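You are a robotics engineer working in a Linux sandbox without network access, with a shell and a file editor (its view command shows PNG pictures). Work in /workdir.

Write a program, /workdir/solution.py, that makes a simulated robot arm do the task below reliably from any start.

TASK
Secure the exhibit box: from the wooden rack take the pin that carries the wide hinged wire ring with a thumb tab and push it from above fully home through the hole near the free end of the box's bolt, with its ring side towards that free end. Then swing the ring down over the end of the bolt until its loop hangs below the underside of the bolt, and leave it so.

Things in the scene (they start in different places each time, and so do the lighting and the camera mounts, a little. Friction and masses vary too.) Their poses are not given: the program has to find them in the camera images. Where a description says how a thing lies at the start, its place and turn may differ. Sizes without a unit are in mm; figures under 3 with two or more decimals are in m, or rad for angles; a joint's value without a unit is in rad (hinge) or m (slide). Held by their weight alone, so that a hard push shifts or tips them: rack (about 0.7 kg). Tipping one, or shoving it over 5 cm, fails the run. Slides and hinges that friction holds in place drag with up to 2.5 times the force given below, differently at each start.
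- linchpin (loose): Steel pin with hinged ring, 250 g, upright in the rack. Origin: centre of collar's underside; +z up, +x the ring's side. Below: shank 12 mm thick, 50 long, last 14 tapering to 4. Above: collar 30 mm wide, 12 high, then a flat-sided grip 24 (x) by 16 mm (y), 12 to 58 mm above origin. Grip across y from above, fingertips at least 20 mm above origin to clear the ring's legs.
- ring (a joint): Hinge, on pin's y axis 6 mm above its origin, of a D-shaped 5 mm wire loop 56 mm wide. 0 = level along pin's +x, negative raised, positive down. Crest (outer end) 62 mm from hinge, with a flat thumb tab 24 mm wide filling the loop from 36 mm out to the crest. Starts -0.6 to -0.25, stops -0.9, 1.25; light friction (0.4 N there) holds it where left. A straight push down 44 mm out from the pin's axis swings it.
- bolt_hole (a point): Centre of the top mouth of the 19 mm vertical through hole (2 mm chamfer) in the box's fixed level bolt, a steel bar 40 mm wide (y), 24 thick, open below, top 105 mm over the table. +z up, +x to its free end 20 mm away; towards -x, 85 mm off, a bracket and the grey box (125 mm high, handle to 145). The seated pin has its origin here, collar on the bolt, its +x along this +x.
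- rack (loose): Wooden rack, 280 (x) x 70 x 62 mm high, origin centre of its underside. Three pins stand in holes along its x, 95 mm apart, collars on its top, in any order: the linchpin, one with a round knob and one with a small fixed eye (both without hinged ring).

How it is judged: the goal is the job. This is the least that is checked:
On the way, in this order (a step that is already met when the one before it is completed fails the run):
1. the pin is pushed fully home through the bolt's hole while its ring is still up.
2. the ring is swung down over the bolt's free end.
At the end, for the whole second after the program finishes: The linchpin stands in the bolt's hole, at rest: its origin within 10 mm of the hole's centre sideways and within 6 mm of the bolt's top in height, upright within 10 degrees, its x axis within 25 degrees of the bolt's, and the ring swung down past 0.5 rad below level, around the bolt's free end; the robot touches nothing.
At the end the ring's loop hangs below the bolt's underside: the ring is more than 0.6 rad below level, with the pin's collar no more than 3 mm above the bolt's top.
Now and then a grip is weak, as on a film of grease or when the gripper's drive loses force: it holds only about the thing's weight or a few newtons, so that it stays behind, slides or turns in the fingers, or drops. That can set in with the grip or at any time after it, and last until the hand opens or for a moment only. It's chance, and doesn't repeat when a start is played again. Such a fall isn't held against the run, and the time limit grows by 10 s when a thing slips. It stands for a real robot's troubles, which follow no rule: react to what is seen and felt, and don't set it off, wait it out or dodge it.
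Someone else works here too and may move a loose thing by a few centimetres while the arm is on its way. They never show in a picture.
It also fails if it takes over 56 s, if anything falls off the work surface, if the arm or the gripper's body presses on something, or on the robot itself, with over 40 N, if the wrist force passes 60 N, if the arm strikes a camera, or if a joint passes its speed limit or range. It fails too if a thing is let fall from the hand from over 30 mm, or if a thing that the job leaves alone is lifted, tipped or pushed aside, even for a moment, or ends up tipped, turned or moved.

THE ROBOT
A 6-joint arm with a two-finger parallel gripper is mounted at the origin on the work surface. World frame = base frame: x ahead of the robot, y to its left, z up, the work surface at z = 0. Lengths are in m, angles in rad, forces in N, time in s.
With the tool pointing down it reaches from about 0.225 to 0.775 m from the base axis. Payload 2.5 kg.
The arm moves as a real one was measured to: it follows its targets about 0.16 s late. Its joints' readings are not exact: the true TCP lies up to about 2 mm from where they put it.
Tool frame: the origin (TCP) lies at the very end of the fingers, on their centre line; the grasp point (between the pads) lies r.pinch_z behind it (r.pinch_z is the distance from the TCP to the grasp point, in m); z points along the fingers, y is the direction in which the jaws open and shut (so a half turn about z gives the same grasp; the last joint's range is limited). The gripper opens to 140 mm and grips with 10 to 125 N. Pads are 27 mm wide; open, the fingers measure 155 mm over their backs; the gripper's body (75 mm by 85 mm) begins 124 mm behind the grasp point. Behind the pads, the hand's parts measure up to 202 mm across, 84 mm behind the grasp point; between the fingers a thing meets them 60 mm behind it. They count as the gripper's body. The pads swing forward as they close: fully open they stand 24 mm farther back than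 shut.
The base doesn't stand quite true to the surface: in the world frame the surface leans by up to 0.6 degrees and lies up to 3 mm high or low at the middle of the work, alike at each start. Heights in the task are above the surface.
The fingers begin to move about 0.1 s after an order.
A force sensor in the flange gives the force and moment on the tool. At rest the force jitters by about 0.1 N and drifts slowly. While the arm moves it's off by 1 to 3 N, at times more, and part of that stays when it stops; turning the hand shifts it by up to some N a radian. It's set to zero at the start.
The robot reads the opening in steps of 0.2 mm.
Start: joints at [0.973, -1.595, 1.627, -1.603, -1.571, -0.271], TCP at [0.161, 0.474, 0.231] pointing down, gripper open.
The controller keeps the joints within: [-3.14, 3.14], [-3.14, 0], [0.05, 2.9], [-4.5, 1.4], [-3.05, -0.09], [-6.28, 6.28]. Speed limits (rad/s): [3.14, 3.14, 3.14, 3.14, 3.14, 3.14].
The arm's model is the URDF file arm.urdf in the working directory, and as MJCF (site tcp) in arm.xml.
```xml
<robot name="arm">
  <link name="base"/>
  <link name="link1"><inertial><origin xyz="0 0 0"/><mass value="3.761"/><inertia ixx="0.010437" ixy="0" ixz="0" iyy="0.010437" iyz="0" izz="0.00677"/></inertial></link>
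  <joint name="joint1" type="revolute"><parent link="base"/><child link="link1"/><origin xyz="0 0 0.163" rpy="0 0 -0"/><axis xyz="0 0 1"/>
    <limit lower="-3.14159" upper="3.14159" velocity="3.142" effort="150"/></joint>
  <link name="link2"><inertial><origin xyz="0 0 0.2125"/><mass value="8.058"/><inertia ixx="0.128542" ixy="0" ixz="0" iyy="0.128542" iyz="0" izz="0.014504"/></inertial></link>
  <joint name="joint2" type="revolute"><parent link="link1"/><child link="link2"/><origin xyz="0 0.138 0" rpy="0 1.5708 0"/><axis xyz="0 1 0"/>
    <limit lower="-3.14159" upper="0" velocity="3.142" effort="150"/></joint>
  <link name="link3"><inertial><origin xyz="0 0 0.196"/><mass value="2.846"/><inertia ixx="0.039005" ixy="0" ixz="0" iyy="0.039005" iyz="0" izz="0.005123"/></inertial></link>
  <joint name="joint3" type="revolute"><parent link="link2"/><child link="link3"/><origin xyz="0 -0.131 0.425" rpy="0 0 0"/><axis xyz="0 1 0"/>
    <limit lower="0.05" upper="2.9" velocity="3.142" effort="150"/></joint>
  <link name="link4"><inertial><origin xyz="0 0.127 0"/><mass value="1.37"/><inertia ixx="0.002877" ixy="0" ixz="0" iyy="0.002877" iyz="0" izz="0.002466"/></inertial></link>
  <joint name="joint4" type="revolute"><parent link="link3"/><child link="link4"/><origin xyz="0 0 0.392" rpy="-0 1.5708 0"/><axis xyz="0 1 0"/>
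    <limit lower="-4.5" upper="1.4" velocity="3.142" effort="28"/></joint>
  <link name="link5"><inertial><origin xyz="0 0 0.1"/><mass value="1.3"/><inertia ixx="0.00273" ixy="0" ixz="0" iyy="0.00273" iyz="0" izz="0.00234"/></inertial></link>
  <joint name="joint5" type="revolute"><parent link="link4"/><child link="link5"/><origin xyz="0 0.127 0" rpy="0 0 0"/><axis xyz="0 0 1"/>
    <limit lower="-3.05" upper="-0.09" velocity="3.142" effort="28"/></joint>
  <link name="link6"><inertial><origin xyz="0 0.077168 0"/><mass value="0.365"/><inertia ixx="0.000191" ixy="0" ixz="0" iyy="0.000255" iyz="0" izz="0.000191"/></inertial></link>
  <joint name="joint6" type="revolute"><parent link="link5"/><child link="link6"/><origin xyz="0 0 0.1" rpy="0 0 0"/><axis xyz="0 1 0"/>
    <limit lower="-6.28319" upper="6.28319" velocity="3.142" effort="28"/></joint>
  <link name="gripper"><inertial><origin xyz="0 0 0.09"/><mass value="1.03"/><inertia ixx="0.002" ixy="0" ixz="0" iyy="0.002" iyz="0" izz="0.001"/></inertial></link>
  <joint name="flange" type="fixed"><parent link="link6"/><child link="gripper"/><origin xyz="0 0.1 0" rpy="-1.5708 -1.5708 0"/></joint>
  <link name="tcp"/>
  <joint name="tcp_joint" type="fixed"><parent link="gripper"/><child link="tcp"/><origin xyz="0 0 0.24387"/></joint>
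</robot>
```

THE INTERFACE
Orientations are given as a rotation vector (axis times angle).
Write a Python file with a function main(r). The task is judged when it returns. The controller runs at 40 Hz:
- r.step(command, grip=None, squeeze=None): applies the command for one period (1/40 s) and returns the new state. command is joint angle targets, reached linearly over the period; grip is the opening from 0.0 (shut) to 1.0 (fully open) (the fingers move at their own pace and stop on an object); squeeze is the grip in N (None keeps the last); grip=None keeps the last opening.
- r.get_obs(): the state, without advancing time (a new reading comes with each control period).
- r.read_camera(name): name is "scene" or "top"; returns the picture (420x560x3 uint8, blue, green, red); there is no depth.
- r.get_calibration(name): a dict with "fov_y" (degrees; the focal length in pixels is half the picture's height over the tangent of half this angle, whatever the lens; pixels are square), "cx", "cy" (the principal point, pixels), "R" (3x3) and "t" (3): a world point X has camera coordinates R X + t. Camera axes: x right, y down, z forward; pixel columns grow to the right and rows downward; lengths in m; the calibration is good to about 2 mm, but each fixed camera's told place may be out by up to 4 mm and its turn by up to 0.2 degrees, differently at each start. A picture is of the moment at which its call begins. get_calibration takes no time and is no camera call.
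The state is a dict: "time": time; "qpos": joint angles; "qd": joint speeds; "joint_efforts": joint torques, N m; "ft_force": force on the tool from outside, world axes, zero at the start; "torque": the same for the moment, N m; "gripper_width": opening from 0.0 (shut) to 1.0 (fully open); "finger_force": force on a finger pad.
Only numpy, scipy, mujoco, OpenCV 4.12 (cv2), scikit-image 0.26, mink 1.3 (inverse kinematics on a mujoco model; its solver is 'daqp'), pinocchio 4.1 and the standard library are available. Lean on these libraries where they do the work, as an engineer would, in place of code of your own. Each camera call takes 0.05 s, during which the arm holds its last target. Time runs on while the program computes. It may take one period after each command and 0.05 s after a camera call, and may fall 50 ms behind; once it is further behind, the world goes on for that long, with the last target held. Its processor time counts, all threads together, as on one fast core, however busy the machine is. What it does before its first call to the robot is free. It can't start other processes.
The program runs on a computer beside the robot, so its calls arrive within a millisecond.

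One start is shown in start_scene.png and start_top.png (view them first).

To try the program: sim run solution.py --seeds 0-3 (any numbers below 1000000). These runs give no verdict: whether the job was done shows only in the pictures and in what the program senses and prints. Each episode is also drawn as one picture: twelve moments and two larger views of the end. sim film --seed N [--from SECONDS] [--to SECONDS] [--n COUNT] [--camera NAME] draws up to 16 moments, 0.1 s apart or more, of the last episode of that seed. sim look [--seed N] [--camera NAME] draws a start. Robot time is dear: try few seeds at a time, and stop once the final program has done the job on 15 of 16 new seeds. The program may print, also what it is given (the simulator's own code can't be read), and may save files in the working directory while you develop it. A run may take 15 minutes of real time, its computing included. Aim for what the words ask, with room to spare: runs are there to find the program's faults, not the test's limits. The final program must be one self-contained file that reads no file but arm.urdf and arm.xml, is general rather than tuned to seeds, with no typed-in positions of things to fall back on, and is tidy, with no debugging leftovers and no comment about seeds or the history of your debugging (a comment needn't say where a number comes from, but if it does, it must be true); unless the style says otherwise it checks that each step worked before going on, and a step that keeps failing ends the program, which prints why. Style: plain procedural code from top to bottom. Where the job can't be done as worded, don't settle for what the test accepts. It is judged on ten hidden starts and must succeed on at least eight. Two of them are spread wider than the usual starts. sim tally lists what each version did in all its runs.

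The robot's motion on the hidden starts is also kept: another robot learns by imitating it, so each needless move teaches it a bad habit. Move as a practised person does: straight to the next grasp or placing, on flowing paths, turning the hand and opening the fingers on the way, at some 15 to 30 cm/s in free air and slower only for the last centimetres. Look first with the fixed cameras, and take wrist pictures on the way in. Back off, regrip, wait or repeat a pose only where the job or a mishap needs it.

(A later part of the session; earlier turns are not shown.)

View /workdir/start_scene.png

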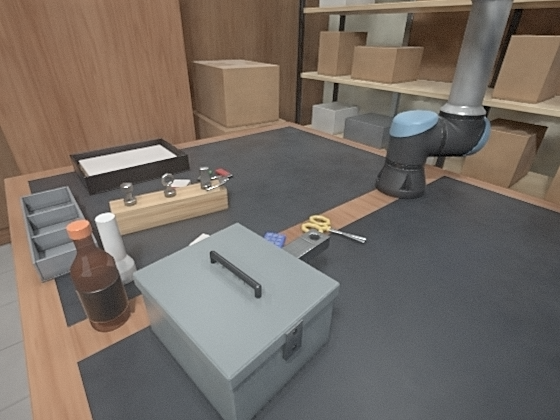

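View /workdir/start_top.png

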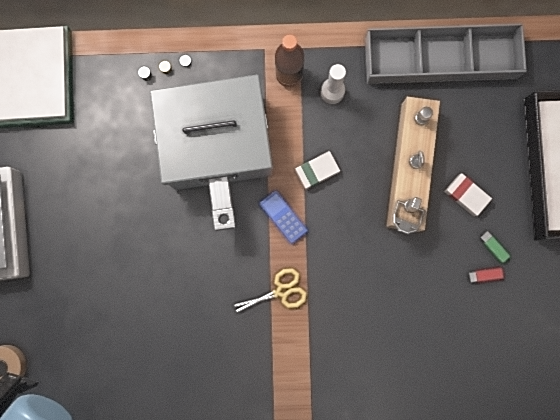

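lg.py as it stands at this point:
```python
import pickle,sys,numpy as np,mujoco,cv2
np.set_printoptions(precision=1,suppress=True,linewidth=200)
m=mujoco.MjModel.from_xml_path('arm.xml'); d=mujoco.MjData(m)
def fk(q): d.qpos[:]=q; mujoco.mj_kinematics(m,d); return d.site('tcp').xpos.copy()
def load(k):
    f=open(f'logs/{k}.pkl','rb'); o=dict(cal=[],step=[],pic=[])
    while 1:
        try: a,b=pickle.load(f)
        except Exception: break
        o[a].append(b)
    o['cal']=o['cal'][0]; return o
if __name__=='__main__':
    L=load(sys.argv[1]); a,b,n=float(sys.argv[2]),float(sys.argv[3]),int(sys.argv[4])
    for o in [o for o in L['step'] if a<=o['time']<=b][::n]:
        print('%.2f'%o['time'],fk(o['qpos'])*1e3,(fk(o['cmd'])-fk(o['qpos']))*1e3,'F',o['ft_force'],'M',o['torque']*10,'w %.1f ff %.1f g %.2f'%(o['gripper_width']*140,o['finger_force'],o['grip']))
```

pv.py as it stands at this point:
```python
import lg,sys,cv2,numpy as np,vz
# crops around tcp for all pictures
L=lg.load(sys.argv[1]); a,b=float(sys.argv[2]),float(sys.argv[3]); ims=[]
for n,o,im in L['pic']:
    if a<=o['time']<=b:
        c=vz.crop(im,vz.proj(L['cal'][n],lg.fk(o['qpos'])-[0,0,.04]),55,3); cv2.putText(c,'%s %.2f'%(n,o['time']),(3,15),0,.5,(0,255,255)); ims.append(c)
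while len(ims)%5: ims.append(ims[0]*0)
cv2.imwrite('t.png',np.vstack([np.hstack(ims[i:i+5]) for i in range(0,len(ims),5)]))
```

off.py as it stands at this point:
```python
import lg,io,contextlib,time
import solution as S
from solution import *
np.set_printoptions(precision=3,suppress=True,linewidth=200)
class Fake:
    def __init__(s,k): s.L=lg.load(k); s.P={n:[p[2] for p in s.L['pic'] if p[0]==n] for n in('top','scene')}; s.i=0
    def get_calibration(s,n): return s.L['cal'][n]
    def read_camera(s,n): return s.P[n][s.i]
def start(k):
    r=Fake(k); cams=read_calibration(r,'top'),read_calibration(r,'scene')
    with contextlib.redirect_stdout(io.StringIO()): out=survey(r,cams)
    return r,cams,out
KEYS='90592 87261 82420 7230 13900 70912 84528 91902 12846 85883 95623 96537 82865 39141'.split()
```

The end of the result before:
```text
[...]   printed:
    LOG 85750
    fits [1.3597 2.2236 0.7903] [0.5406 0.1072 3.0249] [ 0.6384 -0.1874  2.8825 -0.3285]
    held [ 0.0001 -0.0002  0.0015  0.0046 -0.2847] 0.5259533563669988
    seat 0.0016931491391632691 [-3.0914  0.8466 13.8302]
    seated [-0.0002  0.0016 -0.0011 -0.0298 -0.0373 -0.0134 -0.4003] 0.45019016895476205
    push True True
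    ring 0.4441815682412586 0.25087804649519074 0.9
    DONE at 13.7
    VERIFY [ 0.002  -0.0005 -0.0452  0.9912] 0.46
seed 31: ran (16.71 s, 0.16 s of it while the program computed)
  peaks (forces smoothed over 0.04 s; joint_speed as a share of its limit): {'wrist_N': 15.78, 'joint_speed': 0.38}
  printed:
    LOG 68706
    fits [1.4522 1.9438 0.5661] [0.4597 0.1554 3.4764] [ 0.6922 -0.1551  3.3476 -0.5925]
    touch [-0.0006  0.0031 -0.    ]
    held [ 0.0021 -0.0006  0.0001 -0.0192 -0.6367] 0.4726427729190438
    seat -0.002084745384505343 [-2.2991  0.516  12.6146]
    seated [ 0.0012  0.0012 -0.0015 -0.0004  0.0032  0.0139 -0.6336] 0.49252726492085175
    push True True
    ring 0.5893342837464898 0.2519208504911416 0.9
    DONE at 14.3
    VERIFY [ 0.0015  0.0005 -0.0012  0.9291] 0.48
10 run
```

```bash
cd /workdir; python lg.py 24092 4.7 8.5 4; echo; python lg.py 7592 4.8 9.6 4; cat > ov2.py <<'E'
import lg,sys,cv2,numpy as np,vz
rows=[]
for k in sys.argv[1:]:
    L=lg.load(k); P=[p for p in L['pic'] if p[0]=='scene'];T=[p for p in L['pic'] if p[0]=='top']; e=lg.fk(P[-2][1]['qpos'])-[-.05,0,.07]
    rows.append(np.hstack([vz.crop(im[2],vz.proj(L['cal'][im[0]],e),35,4) for im in (T[-1],P[-1])]))
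while len(rows)%3: rows.append(rows[0]*0)
cv2.imwrite('t2.png',np.vstack([np.hstack(rows[i:i+3]) for i in range(0,len(rows),3)]))
E
python ov2.py 73360 40078 7592 90324 93767 41327 24092 9489 85750 68706; python pv.py 7592 3 14
```

View /workdir/t2.png

View /workdir/t.png

```text
4.72 [ 503.5 -259.    96.5] [ 0.  -0.  -6.5] F [-1.1  0.  -0. ] M [ 0.  -0.3 -0.1] w 45.9 ff 0.0 g 0.33
4.82 [ 503.5 -259.    92.1] [ 0.  -0.  -2.5] F [-0.6 -0.3  0.2] M [-0.2 -0.4 -0.1] w 45.9 ff 0.0 g 0.33
4.92 [ 503.5 -258.9   90.3] [ 0.1 -0.  -0.7] F [-1.4  0.   0.1] M [ 0.2 -0.3 -0.2] w 45.9 ff 0.0 g 0.22
5.02 [ 503.5 -259.    89.8] [ 0.  -0.  -0.2] F [-1.1 -1.   0.4] M [ 0.1 -0.4 -0.1] w 31.4 ff 0.0 g 0.19
5.12 [ 503.5 -259.    89.6] [ 0.  -0.  -0.1] F [-1.1 -0.4  0.3] M [ 0.3 -0.4 -0.1] w 27.2 ff 0.0 g 0.16
5.22 [ 503.5 -259.    89.6] [ 0.  0. -0.] F [-1.1 -0.5  0.4] M [ 0.1 -0.4 -0.2] w 23.2 ff 0.0 g 0.14
5.32 [ 503.5 -259.    89.6] [ 0.  0. -0.] F [-1.1 -0.5  0.9] M [ 0.1 -0.2 -0.2] w 19.3 ff 0.0 g 0.00
5.42 [ 503.7 -259.1   89.8] [-0.1  0.1 -0.2] F [-0.3 -0.3  3.5] M [ 0.9 -1.2 -0.1] w 14.6 ff 40.8 g 0.00
5.52 [ 503.7 -259.1   89.8] [-0.1  0.1 -0.2] F [-0.8 -0.3  2.7] M [ 0.2 -1.1 -0.3] w 14.6 ff 40.5 g 0.00
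5.62 [ 503.7 -259.1   89.8] [-0.1  0.1  0.7] F [-0.5 -0.6  1.7] M [-1.2 -2.  -0.1] w 14.6 ff 40.5 g 0.00
5.72 [ 503.4 -258.9   90.3] [ 0.2 -0.1  6.8] F [-1.  -0.6 -2.8] M [-0.  -0.2 -0.1] w 14.6 ff 39.7 g 0.00
5.82 [ 503.2 -258.8   94.7] [ 0.3 -0.2 15.5] F [-1.2  0.1 -3.5] M [-0.1 -0.2 -0.1] w 14.4 ff 38.9 g 0.00
5.92 [ 503.3 -258.8  104.8] [ 0.2 -0.2 20.4] F [-1.2 -0.9 -3.3] M [ 0.4  0.  -0.2] w 14.0 ff 38.9 g 0.00
6.02 [ 503.5 -258.9  118.3] [ 0.1 -0.1 23.5] F [-1.5 -0.6 -2.7] M [ 0.5 -0.2 -0.2] w 13.0 ff 38.9 g 0.00
6.12 [ 503.7 -259.1  133.9] [-0.1  0.1 -7.9] F [-1.5  0.2  3.3] M [ 0.7  0.6 -0.1] w 0.2 ff 0.0 g 0.33
6.22 [ 504.  -259.3  132.5] [-0.4  0.3 -3.3] F [-0.5 -0.3 -0.2] M [ 0.3 -0.1 -0.2] w 10.0 ff 0.0 g 0.33
6.32 [ 503.4 -258.9  130.1] [ 0.2 -0.1  8. ] F [-1.  -0.  -0.9] M [ 0.1 -0.2 -0.1] w 34.8 ff 0.0 g 0.33
6.42 [ 503.5 -258.9  135. ] [ 0.1 -0.1 10.1] F [-0.9 -0.3  0.3] M [ 0.1 -0.2 -0.1] w 45.9 ff 0.0 g 0.33
6.57 [ 503.6 -259.1  143.4] [-0.1  0.1  2.7] F [-0.8 -0.1  0.5] M [ 0.1 -0.3 -0.3] w 45.9 ff 0.0 g 0.33
6.67 [ 503.6 -259.1  145.2] [-0.1  0.1 -2.6] F [-0.9 -0.1  0.3] M [ 0.3 -0.1  0.1] w 45.9 ff 0.0 g 0.33
6.77 [ 503.7 -259.1  143.5] [-0.1  0.1 -7.9] F [-1.1 -0.3  1. ] M [ 0.1 -0.2 -0.2] w 45.9 ff 0.0 g 0.33
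6.87 [ 503.6 -259.1  138.3] [ -0.1   0.1 -10.7] F [-1.1 -0.4  0.6] M [-0.1 -0.2  0. ] w 45.9 ff 0.0 g 0.33
6.97 [ 503.6 -259.   131.1] [ -0.1   0.1 -11.5] F [-0.6 -0.9  0.4] M [-0.  -0.4  0. ] w 45.9 ff 0.0 g 0.33
7.07 [ 503.6 -259.   123.4] [ -0.1   0.  -11.8] F [-0.3 -0.5  0.8] M [-0.  -0.2 -0.1] w 45.9 ff 0.0 g 0.33
7.17 [ 503.6 -259.   115.4] [ -0.1   0.  -11.8] F [-0.5  0.2  1.5] M [-0.  -0.5  0. ] w 45.9 ff 0.0 g 0.33
7.27 [ 503.6 -259.   107.5] [ -0.    0.  -11.5] F [-0.7  0.2  1.5] M [ 0.1 -0.4 -0.1] w 45.9 ff 0.0 g 0.33
7.37 [ 503.5 -259.    99.8] [-0.   0.  -8.8] F [-1.2 -0.   0.8] M [ 0.  -0.3 -0.1] w 45.9 ff 0.0 g 0.33
7.47 [ 503.5 -258.9   93.9] [ 0.1 -0.  -4.2] F [-0.7 -0.5 -0. ] M [ 0.1 -0.3 -0.1] w 45.9 ff 0.0 g 0.33
7.57 [ 503.5 -258.9   90.9] [ 0.1 -0.  -1.3] F [-1.2 -1.   0.5] M [-0.1 -0.5 -0.1] w 45.9 ff 0.0 g 0.24
7.67 [ 503.5 -259.    89.9] [ 0.  -0.  -0.4] F [-1.3 -0.7  0.7] M [-0.  -0.5 -0.1] w 36.1 ff 0.0 g 0.21
7.77 [ 503.5 -259.    89.7] [ 0.  -0.  -0.1] F [-1.2 -0.6  0.6] M [ 0.2 -0.4 -0.1] w 29.3 ff 0.0 g 0.18
7.87 [ 503.5 -259.    89.6] [ 0. -0. -0.] F [-0.8 -0.4  0.5] M [ 0.1 -0.5 -0.2] w 25.1 ff 0.0 g 0.15
7.97 [ 503.5 -259.    89.6] [ 0. -0. -0.] F [-1.3 -0.4  0.8] M [ 0.1 -0.3 -0. ] w 21.2 ff 0.0 g 0.12
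8.07 [ 503.5 -259.    89.6] [ 0. -0.  0.] F [-1.4 -0.2  1.1] M [ 0.1 -0.2  0. ] w 17.2 ff 0.0 g 0.00
8.17 [ 503.6 -259.1   89.7] [-0.1  0.1 -0.1] F [-1.4 -0.2  2.1] M [ 0.1 -0.1 -0. ] w 14.6 ff 41.1 g 0.00
8.27 [ 503.6 -259.1   89.7] [-0.1  0.1 -0. ] F [-1.2  0.1  1.9] M [-0.1 -0.1 -0.2] w 14.6 ff 41.1 g 0.00
8.37 [ 503.5 -259.    89.8] [ 0.  -0.   3.1] F [-0.8  0.1 -2. ] M [-0.6 -1.  -0. ] w 14.6 ff 40.7 g 0.00
8.47 [ 503.2 -258.7   91.7] [ 0.3 -0.2 11.4] F [-0.5 -0.9 -4.3] M [ 0.3 -0.4 -0.2] w 14.6 ff 40.5 g 0.00

4.81 [ 618.4 -259.   108.2] [ -0.    0.  -11.5] F [2.8 2.  0.1] M [ 0.1 -0.1 -0.9] w 45.9 ff 0.0 g 0.33
4.91 [ 618.3 -259.   100.5] [-0.   0.  -8.8] F [ 2.6  1.8 -0.7] M [ 0.1 -0.1 -1. ] w 45.9 ff 0.0 g 0.33
5.01 [ 618.3 -258.9   94.6] [ 0.1 -0.  -4.2] F [3.5 2.3 0.2] M [ 0.1 -0.  -1.1] w 45.9 ff 0.0 g 0.33
5.11 [ 618.3 -258.9   91.6] [ 0.1 -0.1 -1.3] F [ 2.8  2.1 -0.4] M [ 0.1 -0.1 -1. ] w 45.9 ff 0.0 g 0.24
5.21 [ 618.3 -258.9   90.7] [ 0.  -0.  -0.3] F [2.5 2.1 0.2] M [ 0.1 -0.2 -0.9] w 36.1 ff 0.0 g 0.21
5.31 [ 618.3 -258.9   90.4] [ 0.  -0.  -0.1] F [ 3.1  2.1 -0.1] M [ 0.1 -0.3 -1.1] w 29.3 ff 0.0 g 0.18
5.41 [ 618.3 -258.9   90.4] [ 0. -0. -0.] F [3.1 1.9 0.4] M [ 0.1 -0.2 -1. ] w 25.1 ff 0.0 g 0.15
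5.51 [ 618.3 -259.    90.4] [ 0.   0.1 -0. ] F [2.7 1.9 0.3] M [-0.4 -0.2 -1. ] w 21.2 ff 0.0 g 0.12
5.61 [ 618.3 -259.    90.4] [ 0.   0.1 -0. ] F [2.6 1.7 0.2] M [-0.3 -0.2 -1.1] w 17.2 ff 0.0 g 0.00
5.71 [ 618.4 -259.1   90.5] [-0.1  0.1 -0.2] F [2.9 1.6 1.9] M [-0.6 -0.3 -1. ] w 14.6 ff 40.8 g 0.00
5.81 [ 618.4 -259.    90.5] [-0.1  0.1 -0.1] F [2.8 1.5 1.7] M [-0.8 -0.4 -1.1] w 14.6 ff 40.8 g 0.00
5.91 [ 618.3 -259.    90.6] [0. 0. 3.] F [ 2.7  1.7 -1.9] M [-0.3 -0.8 -0.9] w 14.6 ff 40.5 g 0.00
6.01 [ 618.1 -258.8   92.4] [ 0.3 -0.2 11.4] F [ 3.1  1.5 -3.6] M [ 0.1 -0.2 -0.7] w 14.6 ff 40.3 g 0.00
6.11 [ 618.  -258.8   99.7] [ 0.3 -0.2 18.7] F [ 3.5  1.3 -3.7] M [ 0.  -0.3 -1. ] w 14.6 ff 40.3 g 0.00
6.21 [ 618.2 -258.8  111.9] [ 0.2 -0.1 21.8] F [ 2.2  1.  -3.5] M [-0.1 -0.3 -0.9] w 14.6 ff 40.3 g 0.00
6.31 [ 618.3 -258.9  126.4] [ 0.1 -0.  26.7] F [ 3.3  2.2 -4. ] M [ 0.  -0.5 -1. ] w 14.6 ff 40.3 g 0.00
6.41 [ 618.3 -258.9  144.2] [ 0.1 -0.  34.7] F [ 3.3  1.8 -4.1] M [-0.1 -0.4 -0.9] w 14.6 ff 40.3 g 0.00
6.51 [ 618.5 -259.   167.1] [-0.2  0.3 39.1] F [ 2.4  2.3 -2.9] M [-0.  -0.5 -1.1] w 14.6 ff 40.3 g 0.00
6.61 [ 618.6 -258.8  192.9] [-2.6  5.5 33. ] F [ 4.8  0.9 -2.7] M [-0.9 -0.9 -1.1] w 14.6 ff 40.4 g 0.00
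6.71 [ 617.  -255.1  214.7] [-8.3 19.5 17.6] F [ 3.3  0.3 -0.3] M [-2.7 -1.4 -0.9] w 14.6 ff 40.4 g 0.00
6.81 [ 611.5 -242.1  226.5] [-13.2  31.7   6.1] F [ 2.8  0.2 -2.4] M [-2.3 -1.2 -1. ] w 14.6 ff 40.4 g 0.00
6.91 [ 602.9 -221.   230.7] [-15.3  36.4   1.8] F [ 4.4  1.3 -1.7] M [-0.8 -0.6 -0.9] w 14.6 ff 40.4 g 0.00
7.01 [ 592.9 -196.4  232.1] [-15.9  37.7   0.5] F [ 2.3  2.6 -1.9] M [-0.1 -0.4 -0.7] w 14.6 ff 40.4 g 0.00
7.11 [ 582.4 -170.8  232.5] [-16.1  38.    0.1] F [ 2.9  2.2 -0.7] M [-0.1 -0.4 -0.8] w 14.6 ff 40.4 g 0.00
7.21 [ 571.8 -144.9  232.6] [-16.2  38.1  -0. ] F [ 2.5  1.2 -2.4] M [-0.1 -0.3 -0.8] w 14.6 ff 40.3 g 0.00
7.31 [ 561.1 -119.1  232.6] [-16.2  38.1  -0. ] F [ 2.4  1.6 -3.5] M [ 0.1 -0.2 -0.9] w 14.6 ff 40.3 g 0.00
7.41 [550.4 -93.2 232.6] [-16.2  38.   -0. ] F [ 2.2  1.1 -2.7] M [ 0.  -0.3 -0.7] w 14.6 ff 40.3 g 0.00
7.51 [539.7 -67.3 232.6] [-16.2  38.   -0. ] F [ 2.8  0.9 -2.2] M [ 0.3 -0.2 -0.9] w 14.6 ff 40.3 g 0.00
7.61 [529.1 -41.4 232.5] [-16.2  38.    0. ] F [ 2.4  0.4 -2.1] M [ 0.1 -0.3 -0.6] w 14.6 ff 40.3 g 0.00
7.71 [518.4 -15.5 232.5] [-16.2  38.    0. ] F [ 2.9  1.  -2.1] M [ 0.1 -0.3 -0.7] w 14.6 ff 40.3 g 0.00
7.81 [507.7  10.4 232.5] [-16.2  38.    0.1] F [ 1.4  2.2 -2.3] M [ 0.1 -0.1 -0.8] w 14.6 ff 40.3 g 0.00
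7.91 [497.   36.3 232.5] [-16.3  38.    0.1] F [ 2.4  0.8 -1.9] M [ 0.  -0.3 -0.8] w 14.6 ff 40.3 g 0.00
8.01 [486.4  62.1 232.5] [-16.3  38.    0.1] F [ 3.   2.  -0.9] M [ 0.1 -0.2 -0.6] w 14.6 ff 40.3 g 0.00
8.11 [475.7  88.  232.4] [-16.3  38.    0.1] F [ 3.2  1.5 -1.5] M [ 0.1 -0.3 -0.5] w 14.6 ff 40.3 g 0.00
8.21 [465.  113.9 232.4] [-16.3  38.1   0.1] F [ 2.6  1.4 -2.7] M [ 0.1 -0.1 -0.5] w 14.6 ff 40.3 g 0.00
8.31 [454.4 139.7 232.5] [-16.3  37.9   0.1] F [ 1.6  0.1 -2.6] M [ 0.1 -0.2 -0.5] w 14.6 ff 40.3 g 0.00
8.41 [443.8 165.2 232.4] [-14.2  33.   -1.7] F [ 1.1  0.8 -3. ] M [ 1.1 -0.  -0.6] w 14.6 ff 40.3 g 0.00
8.51 [434.7 187.2 231. ] [-8.5 19.5 -6.9] F [ 0.8  3.4 -1.5] M [ 2.8  0.9 -0.7] w 14.6 ff 40.3 g 0.00
8.61 [428.9 200.4 226.5] [-3.1  7.1 -8. ] F [ 0.8  3.5 -2.2] M [ 2.5  0.9 -0.5] w 14.6 ff 40.3 g 0.00
8.76 [426.1 206.4 219.6] [-0.3  1.1 -2.1] F [ 2.3  1.8 -2.3] M [ 0.6  0.1 -0.6] w 14.6 ff 40.3 g 0.00
8.86 [425.8 207.2 217.9] [ 0.5  0.3 -2.4] F [ 2.2  1.7 -2. ] M [ 0.1  0.1 -0.5] w 14.6 ff 40.3 g 0.00
8.96 [426.1 207.4 216. ] [ 1.6  0.  -7.2] F [ 1.6  2.1 -1.6] M [ 0.2  0.2 -0.6] w 14.6 ff 40.4 g 0.00
9.06 [427.3 207.3 211. ] [  2.4  -0.1 -11.5] F [ 1.1  2.4 -2.1] M [ 0.1  0.1 -0.7] w 14.6 ff 40.3 g 0.00
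9.16 [428.8 207.3 203.3] [  2.2  -0.1 -11.2] F [ 1.1  2.6 -2.6] M [ 0.1  0.  -0.7] w 14.6 ff 40.3 g 0.00
9.26 [430.1 207.2 195.7] [ 1.3 -0.  -8.1] F [ 2.   1.6 -2.2] M [ 0.   0.  -0.7] w 14.6 ff 40.3 g 0.00
9.36 [430.8 207.1 190.1] [ 0.5  0.  -6. ] F [ 1.6  2.  -2.2] M [ 0.1  0.1 -0.5] w 14.6 ff 40.3 g 0.00
9.46 [431.1 207.1 185.9] [ 0.3  0.  -5.3] F [ 1.4  2.  -1.6] M [ 0.1  0.1 -0.7] w 14.6 ff 40.3 g 0.00
9.56 [431.2 207.1 182.2] [ 0.2  0.  -5.1] F [ 2.3  1.7 -2.2] M [ 0.   0.1 -0.7] w 14.6 ff 40.3 g 0.00
```

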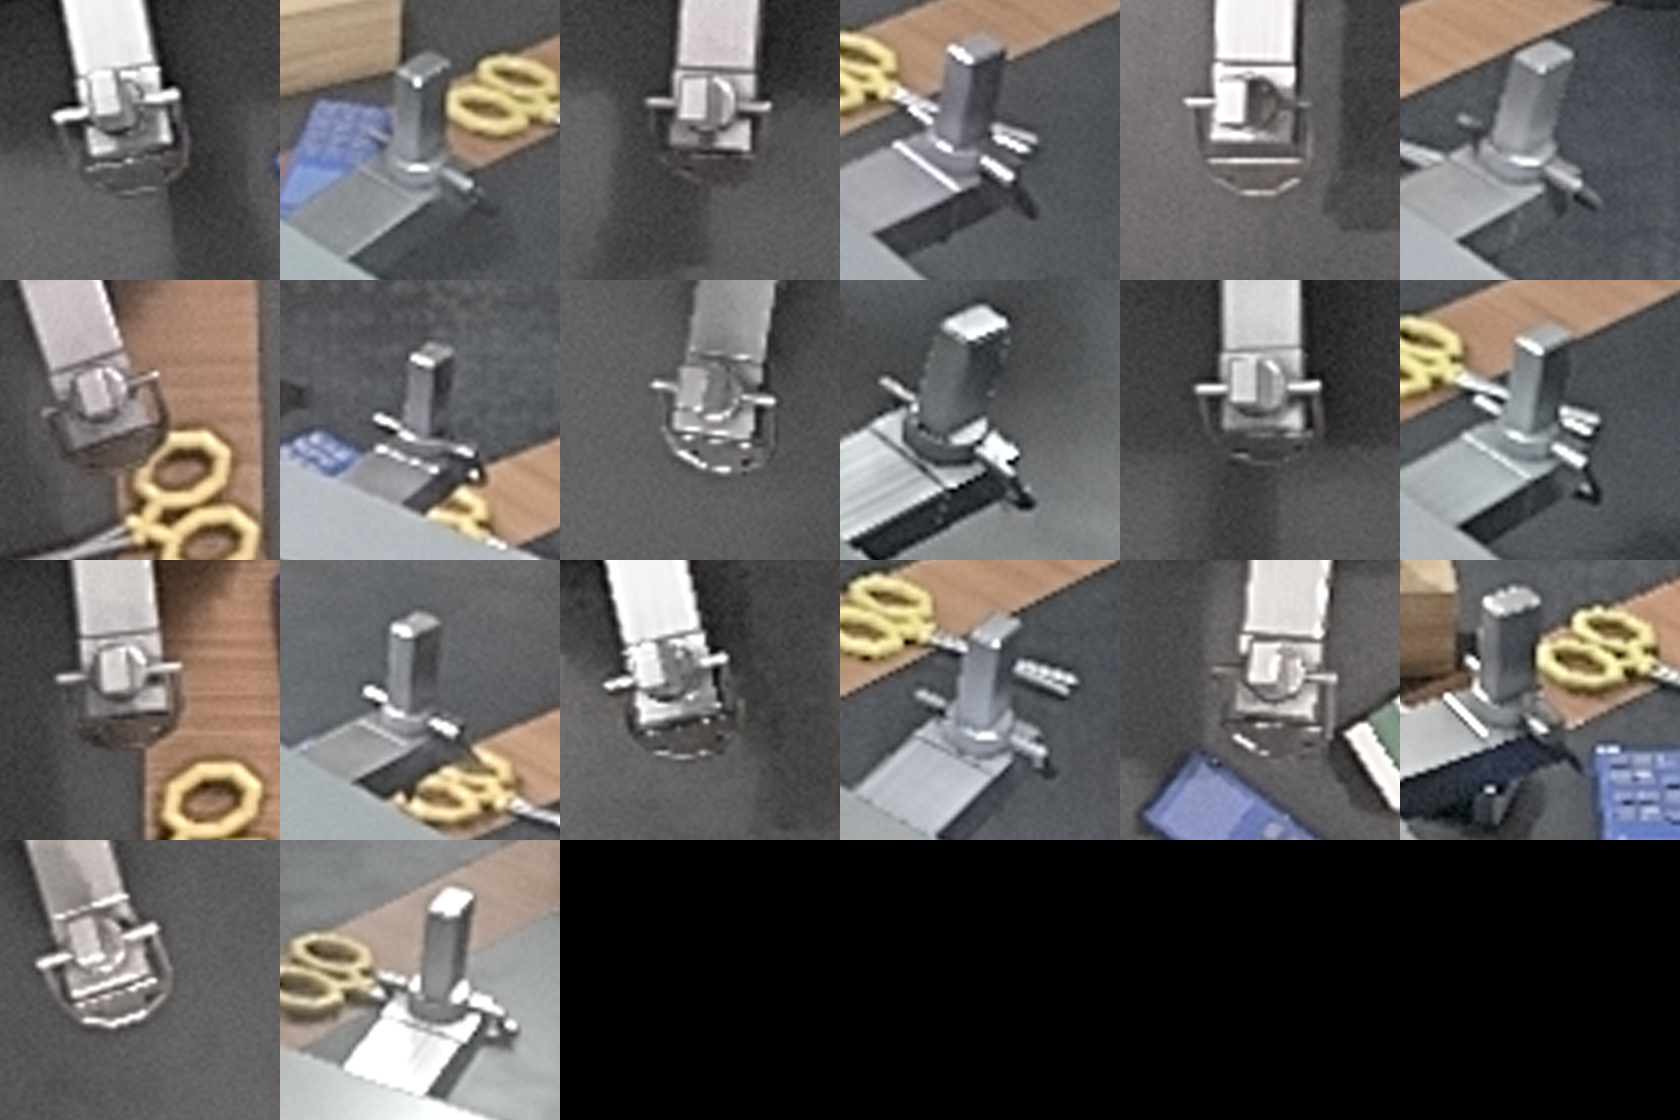

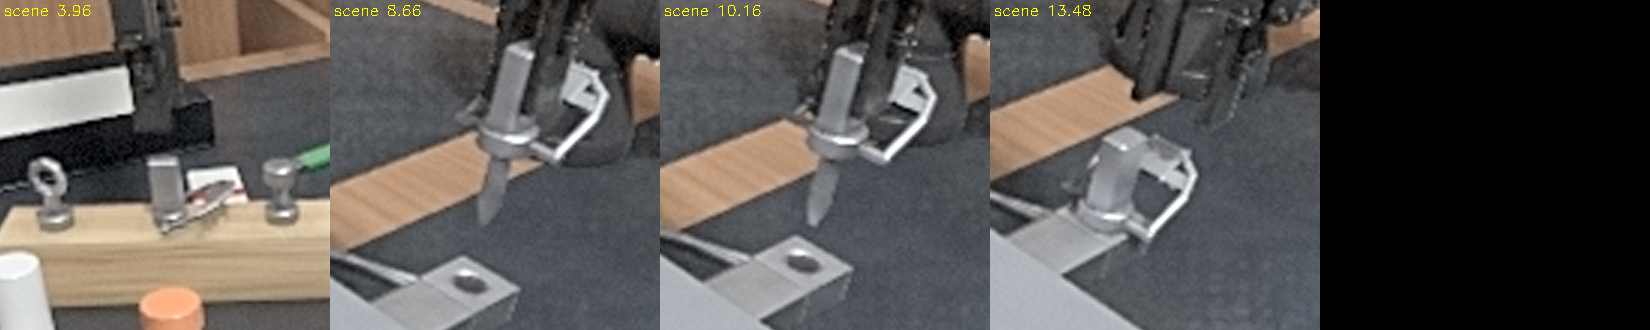

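```bash
cd /workdir; python lg.py 7592 9.5 12.8 3; cat > t3.py <<'E'
from off import *
for k in '7592 73360 90324 93767 24092'.split():
    r=Fake(k); w=survey(r); c=read_calibration(r,'top'); b=find_bolt(look(r,c))[0]; c2=read_calibration(r,'scene'); sc=look(r,c2)
    print((w['bolt']-b)*1e3, (refine(lambda p: bolt_score(sc, p), b, [0.012, 0.012, 0, 0.02, 0, 0], 10, 150)[0]-b)*1e3)
E
python t3.py
```

```text
9.51 [431.2 207.1 184. ] [ 0.2  0.  -5.1] F [ 1.7  1.6 -1.8] M [ 0.1  0.  -0.5] w 14.6 ff 40.3 g 0.00
9.58 [431.2 207.1 181.3] [ 0.2  0.  -5.1] F [ 2.   1.7 -1.8] M [ 0.1  0.1 -0.6] w 14.6 ff 40.3 g 0.00
9.66 [432.  207.2 179.9] [-0.7 -0.1  0.7] F [-3.4  0.3 27.4] M [-4.9 19.2 -0.6] w 14.6 ff 43.5 g 0.00
9.73 [431.7 207.2 180.1] [-0.6 -0.2  2.2] F [-0.9  1.7  8.9] M [-1.6  9.2 -0.7] w 14.6 ff 41.6 g 0.00
9.81 [431.1 207.1 180.9] [-0.8 -0.5  7. ] F [ 1.4  2.  -2.9] M [ 0.3  0.5 -0.8] w 14.6 ff 40.4 g 0.00
9.88 [430.5 206.8 183.7] [-1.5 -1.  13.5] F [ 2.6  2.4 -3.8] M [ 0.1 -0.1 -0.6] w 14.6 ff 40.4 g 0.00
9.96 [429.7 206.3 189.8] [-2.  -1.3 17.6] F [ 2.1  2.3 -3.5] M [ 0.3 -0.3 -0.6] w 14.6 ff 40.4 g 0.00
10.03 [428.7 205.7 198.3] [-2.1 -1.2 16.5] F [ 1.8  2.8 -3.1] M [ 0.1  0.1 -0.5] w 14.6 ff 40.4 g 0.00
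10.11 [427.8 205.1 206.7] [-1.5 -0.9 11.3] F [ 2.   2.2 -2.7] M [-0.   0.  -0.4] w 14.6 ff 40.4 g 0.00
10.23 [426.7 204.4 215.3] [-0.5 -0.3  3.2] F [ 0.9  2.  -1.5] M [-0.2  0.1 -0.5] w 14.6 ff 40.4 g 0.00
10.31 [426.4 204.3 217.2] [-0.2 -0.1  0.8] F [ 1.   2.3 -2.4] M [ 0.1  0.2 -0.7] w 14.6 ff 40.4 g 0.00
10.38 [426.2 204.2 217.7] [ 0.  -0.1 -2.5] F [ 1.3  2.1 -2.4] M [-0.1 -0.  -0.7] w 14.6 ff 40.4 g 0.00
10.46 [426.2 204.2 216.6] [ 0.1 -0.2 -7. ] F [ 1.4  1.9 -2.3] M [-0.   0.1 -0.6] w 14.6 ff 40.4 g 0.00
10.53 [426.2 204.1 213.3] [  0.2  -0.3 -10.9] F [ 1.7  1.1 -1.9] M [ 0.1 -0.  -0.5] w 14.6 ff 40.4 g 0.00
10.61 [426.3 203.9 208.1] [  0.2  -0.3 -12.2] F [ 1.3  2.6 -1.5] M [ 0.1 -0.2 -0.7] w 14.6 ff 40.4 g 0.00
10.68 [426.4 203.8 201.9] [  0.2  -0.2 -10.8] F [ 1.5  1.9 -2.4] M [ 0.2 -0.2 -0.4] w 14.6 ff 40.4 g 0.00
10.76 [426.4 203.6 196.2] [ 0.2 -0.1 -8.3] F [ 1.8  2.2 -2. ] M [-0.  -0.2 -0.9] w 14.6 ff 40.4 g 0.00
10.83 [426.4 203.6 191.7] [ 0.2 -0.  -6.4] F [ 2.1  2.3 -2.5] M [ 0.3 -0.3 -0.7] w 14.6 ff 40.4 g 0.00
10.91 [426.4 203.5 188.2] [ 0.2  0.  -5.6] F [ 2.1  2.2 -2.2] M [ 0.1 -0.4 -0.6] w 14.6 ff 40.4 g 0.00
10.98 [426.4 203.5 185.2] [ 0.1  0.  -5.2] F [ 2.1  2.7 -2.2] M [ 0.1 -0.2 -0.7] w 14.6 ff 40.4 g 0.00
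11.06 [426.4 203.5 182.4] [ 0.1  0.  -5.1] F [ 1.4  2.5 -2.2] M [ 0.2 -0.2 -0.7] w 14.6 ff 40.4 g 0.00
11.13 [426.5 203.5 179.8] [ 0.1  0.  -5. ] F [ 2.   2.1 -1.8] M [ 0.1 -0.2 -0.8] w 14.6 ff 40.4 g 0.00
11.21 [426.5 203.5 177.1] [ 0.1  0.  -5.1] F [ 1.5  2.2 -2.3] M [ 0.1 -0.4 -0.6] w 14.6 ff 40.4 g 0.00
11.28 [426.5 203.5 174.5] [ 0.1  0.  -5.5] F [ 1.4  1.9 -2.1] M [ 0.1 -0.3 -0.5] w 14.6 ff 40.4 g 0.00
11.36 [426.5 203.5 171.6] [ 0.1  0.  -6.5] F [ 1.8  2.1 -1.4] M [ 0.  -0.1 -0.6] w 14.6 ff 40.4 g 0.00
11.43 [426.5 203.5 168.3] [ 0.1  0.  -7.6] F [ 1.5  2.2 -2.6] M [ 0.1 -0.2 -0.8] w 14.6 ff 40.4 g 0.00
11.51 [426.5 203.5 164.5] [ 0.1  0.  -8.2] F [ 1.8  1.8 -1.8] M [ 0.1 -0.6 -0.5] w 14.6 ff 40.4 g 0.00
11.58 [426.5 203.5 160.3] [ 0.1  0.  -8.5] F [ 1.6  2.  -1.7] M [ 0.3 -0.2 -0.7] w 14.6 ff 40.4 g 0.00
11.66 [426.5 203.5 155.9] [ 0.1  0.  -8.6] F [ 1.6  1.1 -2.3] M [ 0.1 -0.2 -0.5] w 14.6 ff 40.4 g 0.00
11.73 [426.5 203.5 151.5] [ 0.1  0.  -8.6] F [ 1.2  2.  -2.5] M [-0.  -0.4 -0.8] w 14.6 ff 40.4 g 0.00
11.81 [426.5 203.5 147.1] [ 0.1  0.  -7.8] F [ 2.2  1.  -2.3] M [-0.1 -0.3 -0.6] w 14.6 ff 40.4 g 0.00
11.88 [426.4 203.5 142.9] [ 0.1  0.  -6.1] F [ 1.9  1.9 -2.3] M [ 0.1 -0.3 -0.6] w 14.6 ff 40.4 g 0.00
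11.96 [426.4 203.5 139.6] [ 0.2  0.  -4.2] F [ 1.4  2.  -1.7] M [-0.  -0.2 -0.8] w 14.6 ff 40.4 g 0.00
12.03 [426.4 203.5 137.2] [ 0.2  0.  -3.1] F [ 1.6  1.5 -2.6] M [ 0.1 -0.4 -0.5] w 14.6 ff 40.4 g 0.00
12.11 [426.4 203.5 135.5] [ 0.2  0.  -2.5] F [ 1.6  1.9 -2.3] M [ 0.2 -0.3 -0.5] w 14.6 ff 40.4 g 0.00
12.18 [426.4 203.5 134.1] [ 0.2  0.  -2.3] F [ 1.8  1.9 -2.4] M [ 0.2 -0.3 -0.5] w 14.6 ff 40.4 g 0.00
12.26 [426.4 203.5 132.8] [ 0.2  0.  -2.2] F [ 1.8  2.2 -2.2] M [ 0.2 -0.3 -0.6] w 14.6 ff 40.4 g 0.00
12.33 [426.4 203.5 131.6] [ 0.1  0.  -2.2] F [ 1.4  2.6 -2.2] M [ 0.2 -0.3 -0.7] w 14.6 ff 40.4 g 0.00
12.41 [426.8 203.6 131. ] [-0.4 -0.1  0.2] F [-2.2  2.  15.2] M [-1.6 11.  -0.7] w 14.6 ff 42.3 g 0.24
12.48 [426.7 203.6 131. ] [-0.3 -0.1  0.2] F [ 1.8  2.  -0.4] M [ 0.3 -0.2 -0.6] w 18.5 ff 0.0 g 0.24
12.56 [426.5 203.5 130.9] [-0.  -0.   0.3] F [ 1.8  2.2 -0.2] M [ 0.2 -0.2 -0.7] w 33.5 ff 0.0 g 0.24
12.63 [426.4 203.5 131.1] [ 0.  -0.   1.6] F [1.7 1.9 0.1] M [ 0.  -0.2 -0.6] w 34.0 ff 0.0 g 0.24
12.71 [426.4 203.5 131.8] [0.1 0.  5.4] F [ 1.8  1.8 -0.2] M [ 0.1 -0.4 -0.5] w 34.0 ff 0.0 g 0.24
12.78 [426.3 203.5 134.1] [ 0.2  0.  10.6] F [ 1.7  1.8 -1. ] M [ 0.1 -0.3 -0.7] w 34.0 ff 0.0 g 0.24
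fits [1.452 1.965 0.626] [0.424 0.209 3.15 ] [ 0.617 -0.257  2.568 -0.475]
[ 1.682 -1.688 -0.435  0.     0.     0.   ] [ 3.653 -2.559  0.    -0.627  0.     0.   ]
fits [1.465 1.917 1.029] [0.551 0.12  3.315] [ 0.437 -0.117  3.079 -0.407]
[-2.166  1.941  0.088  0.     0.     0.   ] [-4.693  2.267  0.    -5.988  0.     0.   ]
fits [1.311 1.913 0.775] [0.428 0.044 3.437] [ 0.508 -0.22   3.129 -0.447]
[-0.203 -1.833 -0.326  0.     0.     0.   ] [ 1.983 -0.833  0.     5.33   0.     0.   ]
fits [1.361 2.209 0.641] [0.473 0.266 3.012] [ 0.59  -0.242  3.413 -0.532]
[ 2.045  1.564 -1.086  0.     0.     0.   ] [ 7.061  4.13   0.    -6.362  0.     0.   ]
fits [1.411 1.791 0.847] [0.457 0.051 3.259] [ 0.504 -0.258  3.61  -0.452]
[ 0.327 -1.323 -0.353  0.     0.     0.   ] [ 3.086  0.634  0.    10.678  0.     0.   ]
```

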